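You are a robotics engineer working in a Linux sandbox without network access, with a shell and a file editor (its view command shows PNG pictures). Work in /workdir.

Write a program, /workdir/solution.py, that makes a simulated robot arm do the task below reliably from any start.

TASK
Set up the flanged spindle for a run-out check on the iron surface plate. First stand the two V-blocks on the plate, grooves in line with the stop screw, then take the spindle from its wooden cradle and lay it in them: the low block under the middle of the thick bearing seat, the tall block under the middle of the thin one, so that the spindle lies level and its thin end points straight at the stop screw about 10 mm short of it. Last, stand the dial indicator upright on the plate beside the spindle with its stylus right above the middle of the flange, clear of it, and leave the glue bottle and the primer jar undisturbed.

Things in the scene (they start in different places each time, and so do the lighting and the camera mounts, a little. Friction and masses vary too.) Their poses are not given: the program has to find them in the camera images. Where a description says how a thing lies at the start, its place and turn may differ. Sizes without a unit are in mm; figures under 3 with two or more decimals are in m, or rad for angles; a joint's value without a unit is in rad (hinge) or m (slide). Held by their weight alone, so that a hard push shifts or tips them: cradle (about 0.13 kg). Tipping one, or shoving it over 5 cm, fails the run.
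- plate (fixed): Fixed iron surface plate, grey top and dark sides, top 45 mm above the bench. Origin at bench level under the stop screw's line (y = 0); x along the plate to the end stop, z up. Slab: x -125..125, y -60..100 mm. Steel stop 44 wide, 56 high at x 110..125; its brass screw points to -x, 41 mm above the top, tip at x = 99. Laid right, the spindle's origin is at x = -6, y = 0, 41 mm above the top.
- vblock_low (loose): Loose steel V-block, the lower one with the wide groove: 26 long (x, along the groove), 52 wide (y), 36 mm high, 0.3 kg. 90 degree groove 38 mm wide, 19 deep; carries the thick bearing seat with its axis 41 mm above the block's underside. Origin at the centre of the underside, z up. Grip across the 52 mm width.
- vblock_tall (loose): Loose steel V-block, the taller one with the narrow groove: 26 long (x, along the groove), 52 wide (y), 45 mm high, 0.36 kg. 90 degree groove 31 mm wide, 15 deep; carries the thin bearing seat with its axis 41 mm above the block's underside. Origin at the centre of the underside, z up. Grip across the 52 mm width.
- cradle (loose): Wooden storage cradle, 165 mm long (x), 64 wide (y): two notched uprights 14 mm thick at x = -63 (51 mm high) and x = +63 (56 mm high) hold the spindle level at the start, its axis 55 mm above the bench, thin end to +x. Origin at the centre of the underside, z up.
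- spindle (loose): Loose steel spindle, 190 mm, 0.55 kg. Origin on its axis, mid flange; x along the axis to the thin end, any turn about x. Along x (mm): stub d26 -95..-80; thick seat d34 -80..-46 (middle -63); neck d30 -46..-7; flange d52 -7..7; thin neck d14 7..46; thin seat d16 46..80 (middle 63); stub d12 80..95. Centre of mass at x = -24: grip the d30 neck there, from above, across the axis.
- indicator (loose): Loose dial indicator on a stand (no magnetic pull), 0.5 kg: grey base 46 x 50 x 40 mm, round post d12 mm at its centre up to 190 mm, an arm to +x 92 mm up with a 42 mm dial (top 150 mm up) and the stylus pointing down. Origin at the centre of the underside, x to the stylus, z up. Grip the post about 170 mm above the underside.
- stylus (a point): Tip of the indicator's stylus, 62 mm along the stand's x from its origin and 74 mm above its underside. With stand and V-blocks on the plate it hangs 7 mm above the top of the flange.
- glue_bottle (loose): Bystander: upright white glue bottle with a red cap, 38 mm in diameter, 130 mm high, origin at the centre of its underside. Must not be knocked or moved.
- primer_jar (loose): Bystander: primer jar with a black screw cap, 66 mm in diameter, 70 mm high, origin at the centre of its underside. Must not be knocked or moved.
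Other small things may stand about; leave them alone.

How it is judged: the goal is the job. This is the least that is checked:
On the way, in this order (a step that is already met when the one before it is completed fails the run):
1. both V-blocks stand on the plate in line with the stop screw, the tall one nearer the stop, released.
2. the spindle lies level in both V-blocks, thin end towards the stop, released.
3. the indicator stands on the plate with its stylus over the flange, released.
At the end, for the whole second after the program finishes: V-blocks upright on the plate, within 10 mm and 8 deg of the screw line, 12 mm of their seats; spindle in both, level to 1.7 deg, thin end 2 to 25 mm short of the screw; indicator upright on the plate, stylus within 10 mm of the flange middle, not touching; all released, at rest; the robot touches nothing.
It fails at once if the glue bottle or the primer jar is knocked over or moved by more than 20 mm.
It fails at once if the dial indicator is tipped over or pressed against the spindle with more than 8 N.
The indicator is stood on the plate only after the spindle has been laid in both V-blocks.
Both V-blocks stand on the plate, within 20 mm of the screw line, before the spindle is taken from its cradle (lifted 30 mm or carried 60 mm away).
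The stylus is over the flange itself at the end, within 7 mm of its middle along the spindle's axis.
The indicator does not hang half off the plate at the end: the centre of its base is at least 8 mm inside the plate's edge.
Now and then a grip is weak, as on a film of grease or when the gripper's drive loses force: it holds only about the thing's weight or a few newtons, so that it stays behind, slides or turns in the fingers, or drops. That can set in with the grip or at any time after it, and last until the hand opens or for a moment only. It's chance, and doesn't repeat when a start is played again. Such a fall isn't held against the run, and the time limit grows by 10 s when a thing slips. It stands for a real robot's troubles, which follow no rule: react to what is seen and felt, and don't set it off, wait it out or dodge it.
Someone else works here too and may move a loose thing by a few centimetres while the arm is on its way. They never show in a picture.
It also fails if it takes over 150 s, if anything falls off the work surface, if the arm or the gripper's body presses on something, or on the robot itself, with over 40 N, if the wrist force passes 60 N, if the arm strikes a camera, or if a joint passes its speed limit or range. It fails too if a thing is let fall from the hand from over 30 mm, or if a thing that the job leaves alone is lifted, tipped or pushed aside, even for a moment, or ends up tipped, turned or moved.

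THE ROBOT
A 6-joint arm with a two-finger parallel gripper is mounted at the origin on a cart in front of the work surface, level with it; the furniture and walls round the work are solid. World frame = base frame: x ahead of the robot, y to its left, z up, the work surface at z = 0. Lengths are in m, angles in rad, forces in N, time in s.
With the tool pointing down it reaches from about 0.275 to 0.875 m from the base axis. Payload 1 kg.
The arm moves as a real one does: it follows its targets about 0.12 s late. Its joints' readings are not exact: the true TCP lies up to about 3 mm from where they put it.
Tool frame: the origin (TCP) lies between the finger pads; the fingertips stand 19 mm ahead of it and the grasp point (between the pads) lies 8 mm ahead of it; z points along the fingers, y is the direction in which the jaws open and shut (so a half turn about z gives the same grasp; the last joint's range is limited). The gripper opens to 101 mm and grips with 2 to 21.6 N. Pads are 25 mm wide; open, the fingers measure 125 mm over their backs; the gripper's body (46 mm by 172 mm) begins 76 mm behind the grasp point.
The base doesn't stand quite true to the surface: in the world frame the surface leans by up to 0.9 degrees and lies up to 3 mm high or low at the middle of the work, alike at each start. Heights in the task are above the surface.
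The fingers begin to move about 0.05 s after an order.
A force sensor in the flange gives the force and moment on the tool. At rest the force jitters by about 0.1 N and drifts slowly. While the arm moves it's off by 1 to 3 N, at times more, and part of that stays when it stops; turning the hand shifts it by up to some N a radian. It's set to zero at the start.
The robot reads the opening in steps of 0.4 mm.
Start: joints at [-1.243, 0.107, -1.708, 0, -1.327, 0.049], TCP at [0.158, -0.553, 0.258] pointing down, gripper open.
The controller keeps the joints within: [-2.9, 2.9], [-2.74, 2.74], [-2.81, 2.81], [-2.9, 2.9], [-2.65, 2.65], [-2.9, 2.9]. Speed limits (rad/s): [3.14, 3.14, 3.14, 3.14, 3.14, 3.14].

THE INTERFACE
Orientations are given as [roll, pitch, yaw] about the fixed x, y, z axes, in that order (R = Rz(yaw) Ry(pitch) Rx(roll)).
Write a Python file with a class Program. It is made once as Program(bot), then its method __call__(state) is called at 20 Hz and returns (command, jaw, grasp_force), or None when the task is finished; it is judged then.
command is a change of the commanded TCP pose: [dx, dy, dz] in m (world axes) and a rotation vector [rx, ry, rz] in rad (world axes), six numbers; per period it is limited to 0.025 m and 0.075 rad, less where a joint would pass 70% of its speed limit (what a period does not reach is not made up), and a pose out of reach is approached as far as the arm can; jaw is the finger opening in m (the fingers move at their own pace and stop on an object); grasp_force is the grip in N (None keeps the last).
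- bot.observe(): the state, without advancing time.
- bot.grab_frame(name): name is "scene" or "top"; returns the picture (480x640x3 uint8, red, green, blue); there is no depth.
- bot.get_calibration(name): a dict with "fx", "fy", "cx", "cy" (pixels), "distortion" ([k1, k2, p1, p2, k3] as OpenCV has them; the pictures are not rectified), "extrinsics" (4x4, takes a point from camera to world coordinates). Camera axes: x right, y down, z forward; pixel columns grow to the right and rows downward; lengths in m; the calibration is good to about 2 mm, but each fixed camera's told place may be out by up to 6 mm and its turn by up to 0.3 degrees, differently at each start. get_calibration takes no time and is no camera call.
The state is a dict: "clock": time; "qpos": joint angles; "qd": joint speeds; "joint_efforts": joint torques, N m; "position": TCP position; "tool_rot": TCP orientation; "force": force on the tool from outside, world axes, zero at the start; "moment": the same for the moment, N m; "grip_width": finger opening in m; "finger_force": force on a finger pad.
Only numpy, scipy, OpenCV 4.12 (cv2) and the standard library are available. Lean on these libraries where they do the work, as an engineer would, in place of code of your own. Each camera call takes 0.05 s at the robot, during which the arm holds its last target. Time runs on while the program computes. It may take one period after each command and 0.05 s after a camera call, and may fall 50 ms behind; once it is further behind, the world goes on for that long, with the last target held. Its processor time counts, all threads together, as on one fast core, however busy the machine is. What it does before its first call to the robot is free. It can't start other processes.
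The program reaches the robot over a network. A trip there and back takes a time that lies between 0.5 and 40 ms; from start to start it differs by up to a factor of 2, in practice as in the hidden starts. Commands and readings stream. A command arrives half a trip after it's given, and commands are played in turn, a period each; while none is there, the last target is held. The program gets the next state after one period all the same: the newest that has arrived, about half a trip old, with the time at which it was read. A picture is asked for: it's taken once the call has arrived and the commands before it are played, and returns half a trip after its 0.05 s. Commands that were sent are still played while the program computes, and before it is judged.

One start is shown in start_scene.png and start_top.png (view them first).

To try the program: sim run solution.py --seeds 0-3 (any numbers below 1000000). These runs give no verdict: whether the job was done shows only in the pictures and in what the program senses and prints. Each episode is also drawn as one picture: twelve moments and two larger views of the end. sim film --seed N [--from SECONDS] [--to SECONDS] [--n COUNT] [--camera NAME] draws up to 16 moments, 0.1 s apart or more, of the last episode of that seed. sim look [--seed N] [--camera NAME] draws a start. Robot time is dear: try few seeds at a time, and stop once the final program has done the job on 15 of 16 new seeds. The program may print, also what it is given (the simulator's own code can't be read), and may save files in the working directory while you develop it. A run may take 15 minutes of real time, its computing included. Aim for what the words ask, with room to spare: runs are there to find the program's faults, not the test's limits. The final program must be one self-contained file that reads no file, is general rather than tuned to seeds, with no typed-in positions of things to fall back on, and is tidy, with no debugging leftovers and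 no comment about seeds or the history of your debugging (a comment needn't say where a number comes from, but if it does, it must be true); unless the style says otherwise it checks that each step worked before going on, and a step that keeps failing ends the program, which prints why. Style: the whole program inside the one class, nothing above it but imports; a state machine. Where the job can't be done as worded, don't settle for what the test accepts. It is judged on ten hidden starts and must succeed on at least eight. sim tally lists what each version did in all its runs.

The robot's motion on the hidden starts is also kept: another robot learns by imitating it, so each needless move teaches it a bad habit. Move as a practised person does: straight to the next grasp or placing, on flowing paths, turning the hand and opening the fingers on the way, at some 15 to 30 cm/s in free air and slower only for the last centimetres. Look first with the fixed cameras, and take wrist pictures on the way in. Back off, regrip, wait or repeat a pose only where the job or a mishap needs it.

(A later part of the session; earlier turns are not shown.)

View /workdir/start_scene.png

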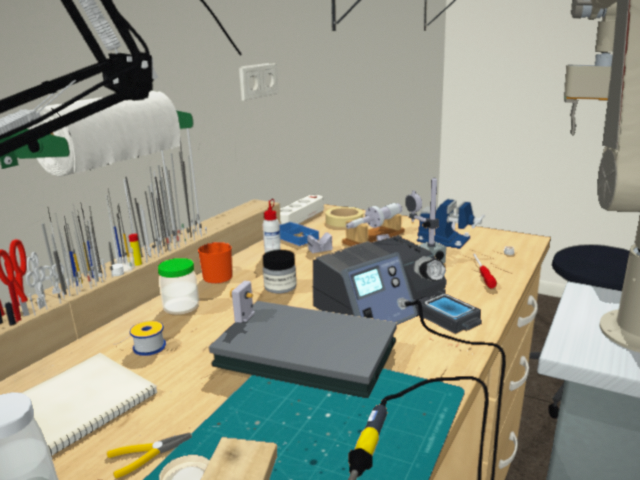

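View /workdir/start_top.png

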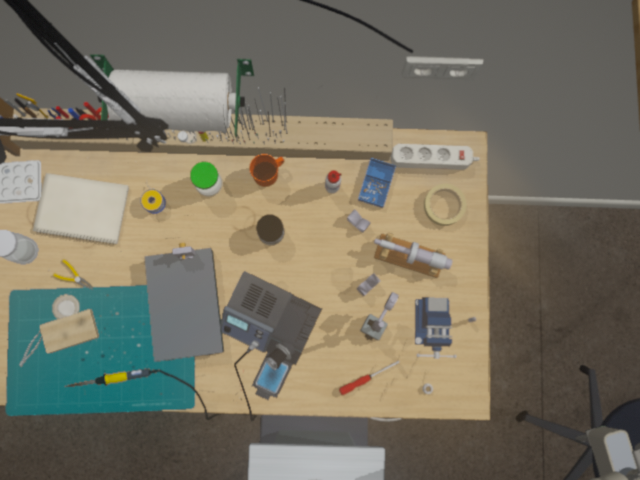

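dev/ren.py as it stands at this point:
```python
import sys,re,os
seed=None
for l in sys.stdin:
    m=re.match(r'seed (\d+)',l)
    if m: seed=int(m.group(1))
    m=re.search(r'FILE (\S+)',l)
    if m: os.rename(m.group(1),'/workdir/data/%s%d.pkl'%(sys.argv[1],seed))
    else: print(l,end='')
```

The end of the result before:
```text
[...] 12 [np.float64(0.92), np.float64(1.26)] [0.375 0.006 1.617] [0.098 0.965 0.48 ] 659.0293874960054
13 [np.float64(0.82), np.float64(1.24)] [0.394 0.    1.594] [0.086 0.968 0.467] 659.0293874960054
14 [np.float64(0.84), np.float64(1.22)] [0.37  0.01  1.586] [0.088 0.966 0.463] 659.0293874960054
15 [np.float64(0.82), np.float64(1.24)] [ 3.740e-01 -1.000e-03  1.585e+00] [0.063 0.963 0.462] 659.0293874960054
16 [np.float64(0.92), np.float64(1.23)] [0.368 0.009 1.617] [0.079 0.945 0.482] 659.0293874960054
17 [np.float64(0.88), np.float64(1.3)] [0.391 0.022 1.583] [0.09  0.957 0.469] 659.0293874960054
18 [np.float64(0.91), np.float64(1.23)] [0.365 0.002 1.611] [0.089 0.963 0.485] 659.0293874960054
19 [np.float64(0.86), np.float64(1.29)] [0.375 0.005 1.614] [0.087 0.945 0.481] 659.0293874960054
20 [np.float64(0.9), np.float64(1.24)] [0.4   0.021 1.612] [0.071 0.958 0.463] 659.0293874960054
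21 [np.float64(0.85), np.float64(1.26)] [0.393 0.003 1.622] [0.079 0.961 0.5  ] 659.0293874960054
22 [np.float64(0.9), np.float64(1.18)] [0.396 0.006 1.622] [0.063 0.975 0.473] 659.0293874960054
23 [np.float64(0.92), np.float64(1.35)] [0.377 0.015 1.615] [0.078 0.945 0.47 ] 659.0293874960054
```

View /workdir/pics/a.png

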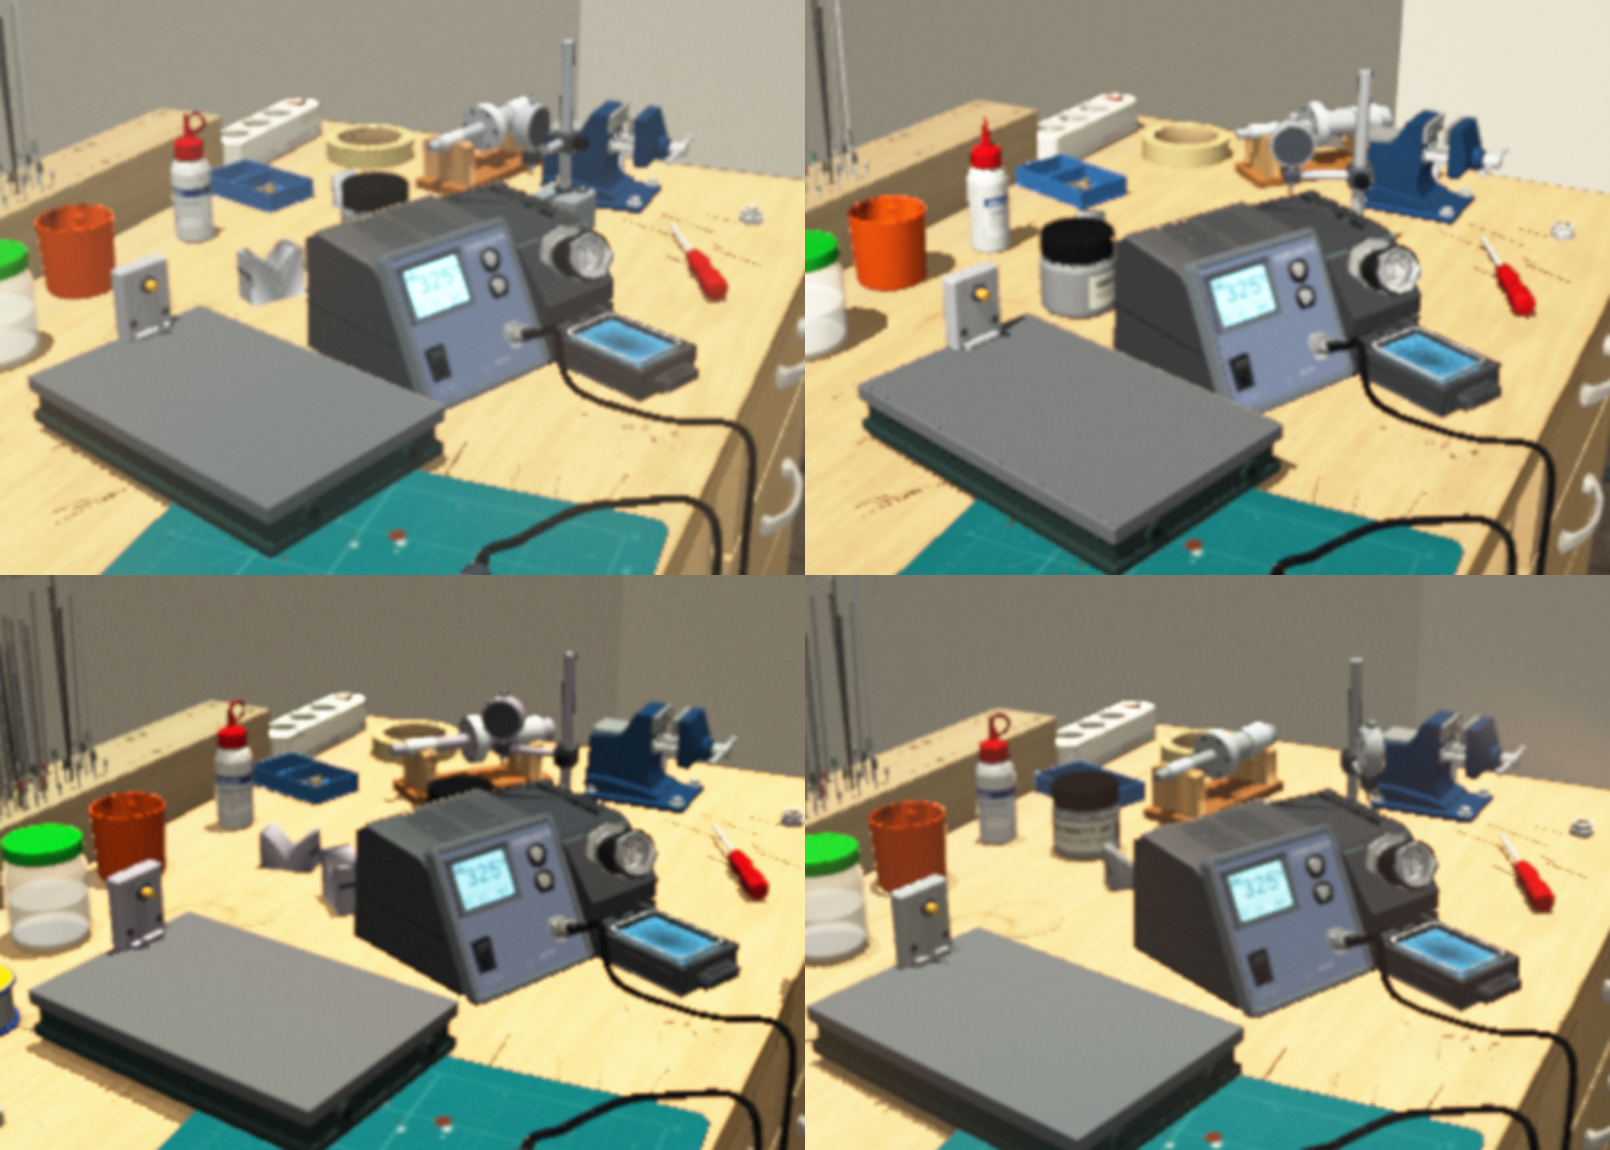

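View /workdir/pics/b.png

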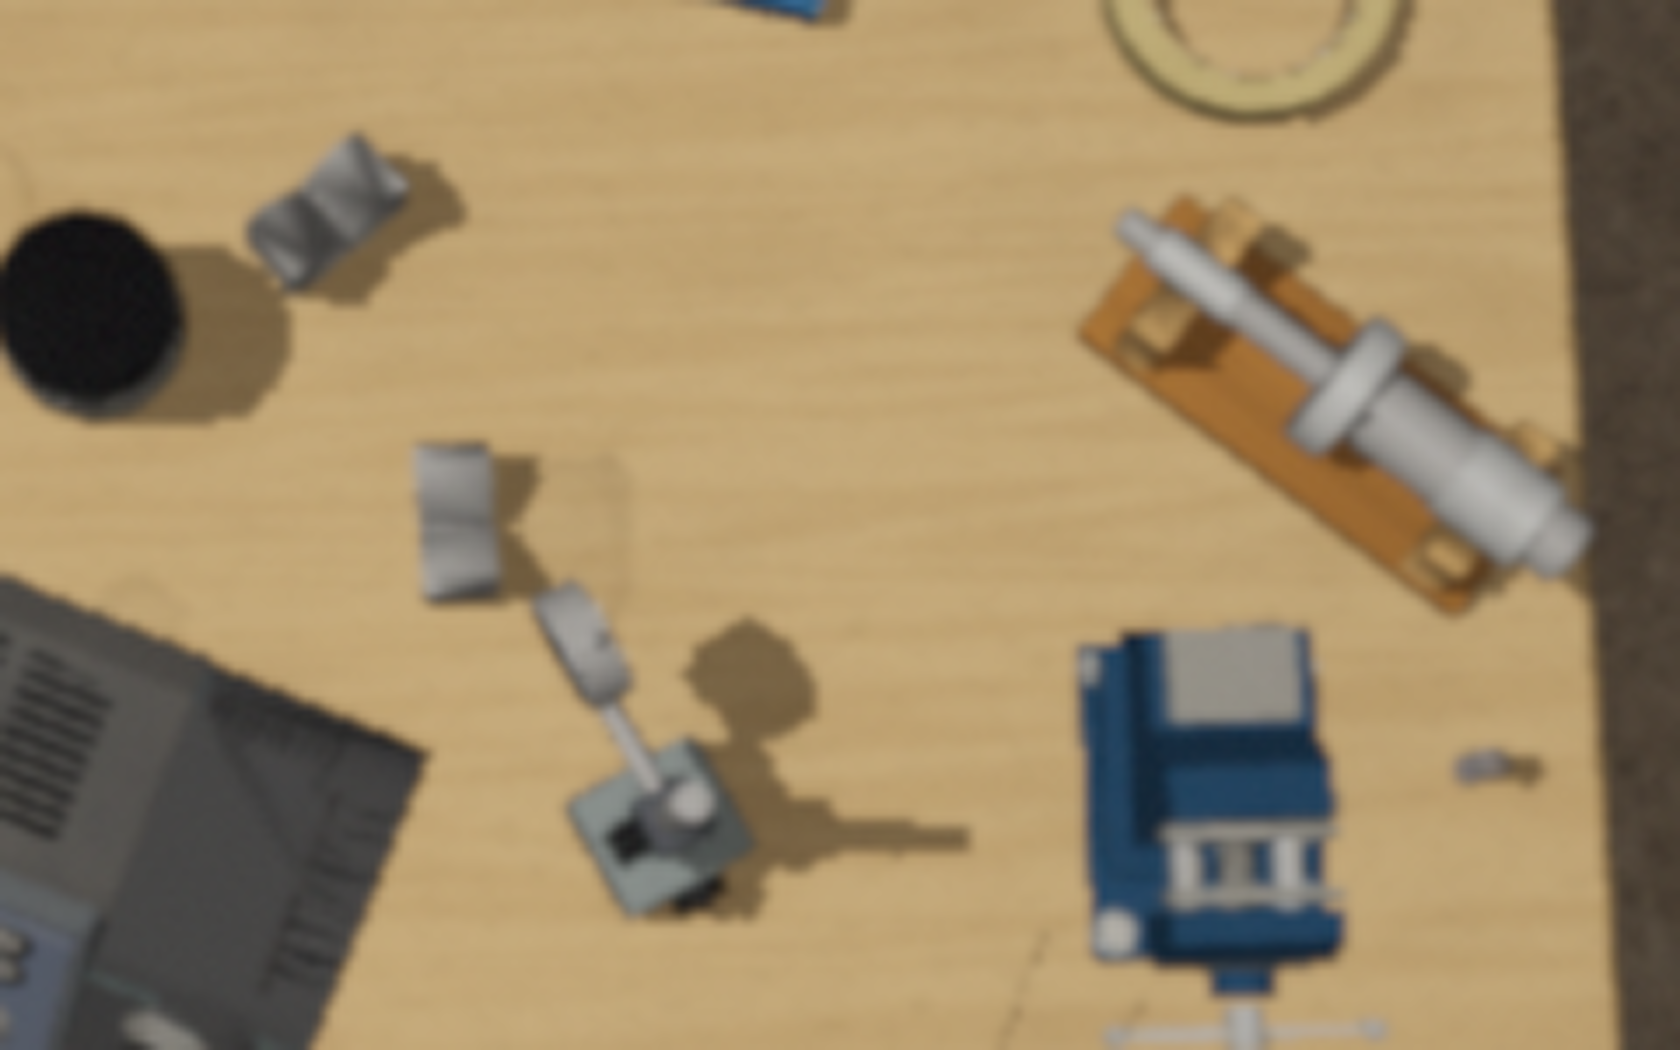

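```bash
cd /workdir; cat > dev/u.py <<'E'
import pickle,cv2,numpy as np
def L(s,p='s'): return pickle.load(open(f'/workdir/data/{p}{s}.pkl','rb'))
def proj(c,P):
    P=np.asarray(P,float);E=c['extrinsics'];q=(P-E[:3,3])@E[:3,:3]
    n=q[...,:2]/q[...,2:];r2=(n**2).sum(-1,keepdims=True);n=n*(1+c['distortion'][0]*r2)
    return n*[c['fx'],c['fy']]+[c['cx'],c['cy']]
def ray(c,uv):
    K=np.array([[c['fx'],0,c['cx']],[0,c['fy'],c['cy']],[0,0,1]])
    n=cv2.undistortPoints(np.array(uv,float).reshape(-1,1,2),K,c['distortion']).reshape(-1,2)
    E=c['extrinsics'];return E[:3,3],np.c_[n,np.ones(len(n))]@E[:3,:3].T
def back(c,uv,z):
    o,d=ray(c,uv);return o+d*((z-o[2])/d[:,2:])
def ortho(c,im,z,x0,x1,y0,y1,res):
    X,Y=np.meshgrid(np.arange(x1,x0,-res),np.arange(y1,y0,-res),indexing='ij')
    uv=proj(c,np.stack([X,Y,0*X+z],-1)).astype(np.float32)
    return cv2.remap(im,uv[...,0],uv[...,1],cv2.INTER_CUBIC)
E
python3 - <<'E'
import sys;sys.path.insert(0,'dev')
from u import *
ims=np.array([ortho(L(s)['top_cal'],L(s)['top'][0],0,0.1,1.0,-0.55,0.75,0.001) for s in range(24)])
m=ims.mean(0).astype(np.uint8)[...,::-1].copy()
for x in np.arange(0.1,1.0,0.1):
    r=int((1-x)*1000);cv2.line(m,(0,r),(1300,r),(255,255,255),1);cv2.putText(m,'%.1f'%x,(0,r),0,0.5,(0,0,255))
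for y in np.arange(-0.5,0.75,0.1):
    r=int((.75-y)*1000);cv2.line(m,(r,0),(r,900),(255,255,255),1);cv2.putText(m,'%.1f'%y,(r,15),0,0.5,(0,0,255))
cv2.imwrite('pics/a.png',m)
# spread of the camera error, from the fixed clutter
g=[cv2.cvtColor(i,cv2.COLOR_RGB2GRAY).astype(np.float32) for i in ims]
for s in range(24):
    out=[]
    for (r0,r1,c0,c1) in [(650,790,800,1100),(200,330,850,1150),(330,520,0,300)]:
        t=g[0][r0+20:r1-20,c0+20:c1-20]
        res=cv2.matchTemplate(g[s][r0:r1,c0:c1],t,cv2.TM_CCOEFF_NORMED);out.append(np.array(cv2.minMaxLoc(res)[3])-20)
    print(s,*out)
E
```

View /workdir/pics/a.png

```text
0 [0 0] [0 0] [0 0]
1 [-8  7] [-12   8] [-9 10]
2 [ 1 -2] [ 0 -2] [-2  0]
3 [7 3] [4 1] [7 7]
4 [-3  9] [-3 11] [ 1 10]
5 [0 2] [-2  5] [2 5]
6 [5 1] [1 1] [2 6]
7 [ 0 -1] [-3 -2] [-1  4]
8 [2 4] [1 3] [2 6]
9 [-2 -4] [-3 -3] [-2 -3]
10 [-4  1] [-6  3] [-4  5]
11 [ 4 12] [ 1 13] [ 2 16]
12 [-6  2] [-6  3] [-4  3]
13 [-2 -2] [-3 -2] [-3  0]
14 [-8  4] [-9  3] [-6 10]
15 [-3  3] [-7  3] [-4  8]
16 [6 6] [4 6] [7 9]
17 [-2  9] [-5 10] [-2 11]
18 [-5 -1] [-9  2] [-4  4]
19 [-7 -3] [-11  -2] [-7  3]
20 [2 6] [4 3] [ 7 10]
21 [-7 -2] [-9 -3] [-10  -1]
22 [2 4] [1 4] [2 5]
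23 [4 2] [3 3] [5 2]
```

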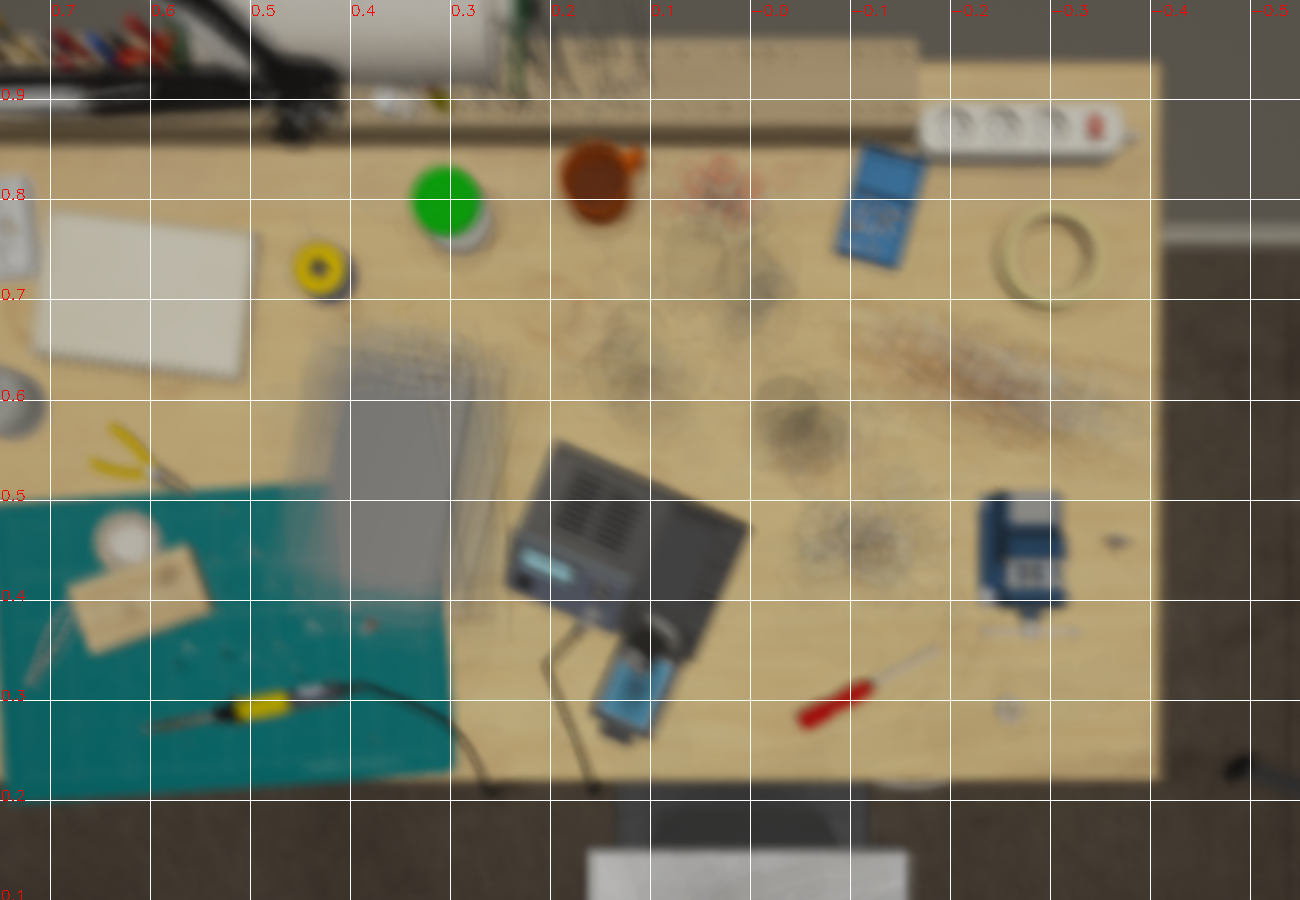

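```bash
cd /workdir; cat > dev/tour.py <<'E'
import numpy as np, pickle, time
from scipy.spatial.transform import Rotation as Ro
class Program:
    def __init__(self, bot):
        self.bot=bot; s=bot.observe()
        self.p=s['position'].copy(); self.R=Ro.from_euler('xyz',s['tool_rot'])
        self.d={'log':[],'shots':[]}
        for n in ('top','scene'): self.d[n+'_cal']=bot.get_calibration(n)
        self.g=self.run(); self.jaw=0.1
    def shot(self):
        self.d['shots'].append(dict(top=self.bot.grab_frame('top'),scene=self.bot.grab_frame('scene'),state=self.bot.observe()))
    def go(self,p,yaw):
        p0,R0=self.p.copy(),self.R; p=np.array(p); rv=(Ro.from_euler('xyz',[np.pi,0,yaw])*R0.inv()).as_rotvec()
        n=int(max(np.linalg.norm(p-p0)/0.2,np.linalg.norm(rv)/0.7,0.5)*20)
        for i in range(1,n+1):
            u=i/n;u=u*u*(3-2*u)
            q=p0+u*(p-p0);R=Ro.from_rotvec(u*rv)*R0
            c=np.r_[q-self.p,(R*self.R.inv()).as_rotvec()];self.p,self.R=q,R
            yield c
        for i in range(10): yield np.zeros(6)
    def run(self):
        self.shot()
        for p,yaw,j in [((.45,-.35,.25),-1.57,.1),((.6,-.1,.25),-0.8,.08),((.66,.08,.15),0,.08),((.62,.12,.15),1.57,.08),((.57,.35,.16),0,.08),((.45,.35,.12),0,.06),((.5,.4,.2),-1.57,.04)]:
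            self.jaw=j
            yield from self.go(p,yaw); self.shot()
        f='/workdir/data/g_%d.pkl'%time.time_ns(); pickle.dump(self.d,open(f,'wb')); print('FILE',f)
    def __call__(self,s):
        self.d['log'].append((s,self.p.copy(),self.R.as_rotvec()))
        c=next(self.g,None)
        return None if c is None else (c,self.jaw,20)
E
sim run dev/tour.py --seeds 3 | python3 dev/ren.py t
python3 - <<'E'
import sys;sys.path.insert(0,'dev')
from u import *
np.set_printoptions(precision=4,suppress=True,linewidth=200)
d=L(3,'t')
for n in ('top','scene'):
    ims=[]
    for s in d['shots']:
        st=s['state'];im=s[n][...,::-1].copy();uv=proj(d[n+'_cal'],st['position'])
        cv2.circle(im,tuple(uv.astype(int)),2,(0,0,255),-1);ims.append(im)
        if n=='top':print(st['clock'],st['qpos'],st['position'],st['tool_rot'],st['force'],st['grip_width'])
    cv2.imwrite('pics/%s.png'%n,np.vstack([np.hstack(ims[i:i+3]) for i in (1,4)]+[np.hstack([ims[7],ims[0],ims[0]])]))
E
```

View /workdir/pics/top.png

View /workdir/pics/scene.png

```text
seed 3: ran (17.31 s)
  peaks (forces smoothed over 0.04 s; joint_speed as a share of its limit): {'wrist_N': 1.5, 'joint_speed': 0.42}; upsets: ['vblock_low was moved 25 mm at 5.1 s']
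  printed:
seed 3 drawn, picture: /workdir/pics/film_27_3.png
1 run
0.125 [-1.243   0.1166 -1.708   0.0027 -1.3272  0.049 ] [ 0.1588 -0.5523  0.2516] [-3.1394  0.0103 -1.2927] [-0.2068 -0.0846 -0.6444] 0.100832
2.5083 [-0.6085  0.0926 -1.7274 -0.0091 -1.3179  0.9633] [ 0.4493 -0.3504  0.2555] [ 3.1396 -0.0093 -1.5696] [ 0.021  -0.7608 -1.1188] 0.100096
4.5833 [-0.1165  0.1816 -1.6289 -0.0077 -1.3252  0.6852] [ 0.5993 -0.1006  0.2555] [ 3.1395 -0.0093 -0.7999] [-1.1256 -0.3209 -0.271 ] 0.079856
6.3083 [ 0.1642  0.387  -1.57   -0.0041 -1.1754  0.165 ] [0.6596 0.0796 0.1557] [ 3.1394 -0.0097  0.0008] [-1.3056  0.0315 -0.4247] 0.079856
9.1333 [ 0.2317  0.3144 -1.6614  0.0093 -1.161  -1.3427] [0.6195 0.1197 0.1559] [ 3.1388 -0.0095  1.5708] [-1.1932 -1.61   -0.9559] 0.079856
11.9583 [ 0.5959  0.3891 -1.5492 -0.0074 -1.1974  0.5979] [0.5693 0.3497 0.165 ] [ 3.1392 -0.0088  0.0007] [-1.4302 -0.0195 -1.103 ] 0.079856
13.1833 [ 0.7141  0.2079 -1.8531 -0.0091 -1.0741  0.718 ] [0.4499 0.3496 0.1258] [ 3.1398 -0.0101  0.0004] [-1.1819  0.0599 -0.4047] 0.059984
16.0083 [ 0.7216  0.2999 -1.5843 -0.0059 -1.2655  2.2927] [0.4993 0.3997 0.2051] [ 3.1392 -0.0096 -1.5693] [ 0.5656 -0.6369 -0.8315] 0.040112
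```

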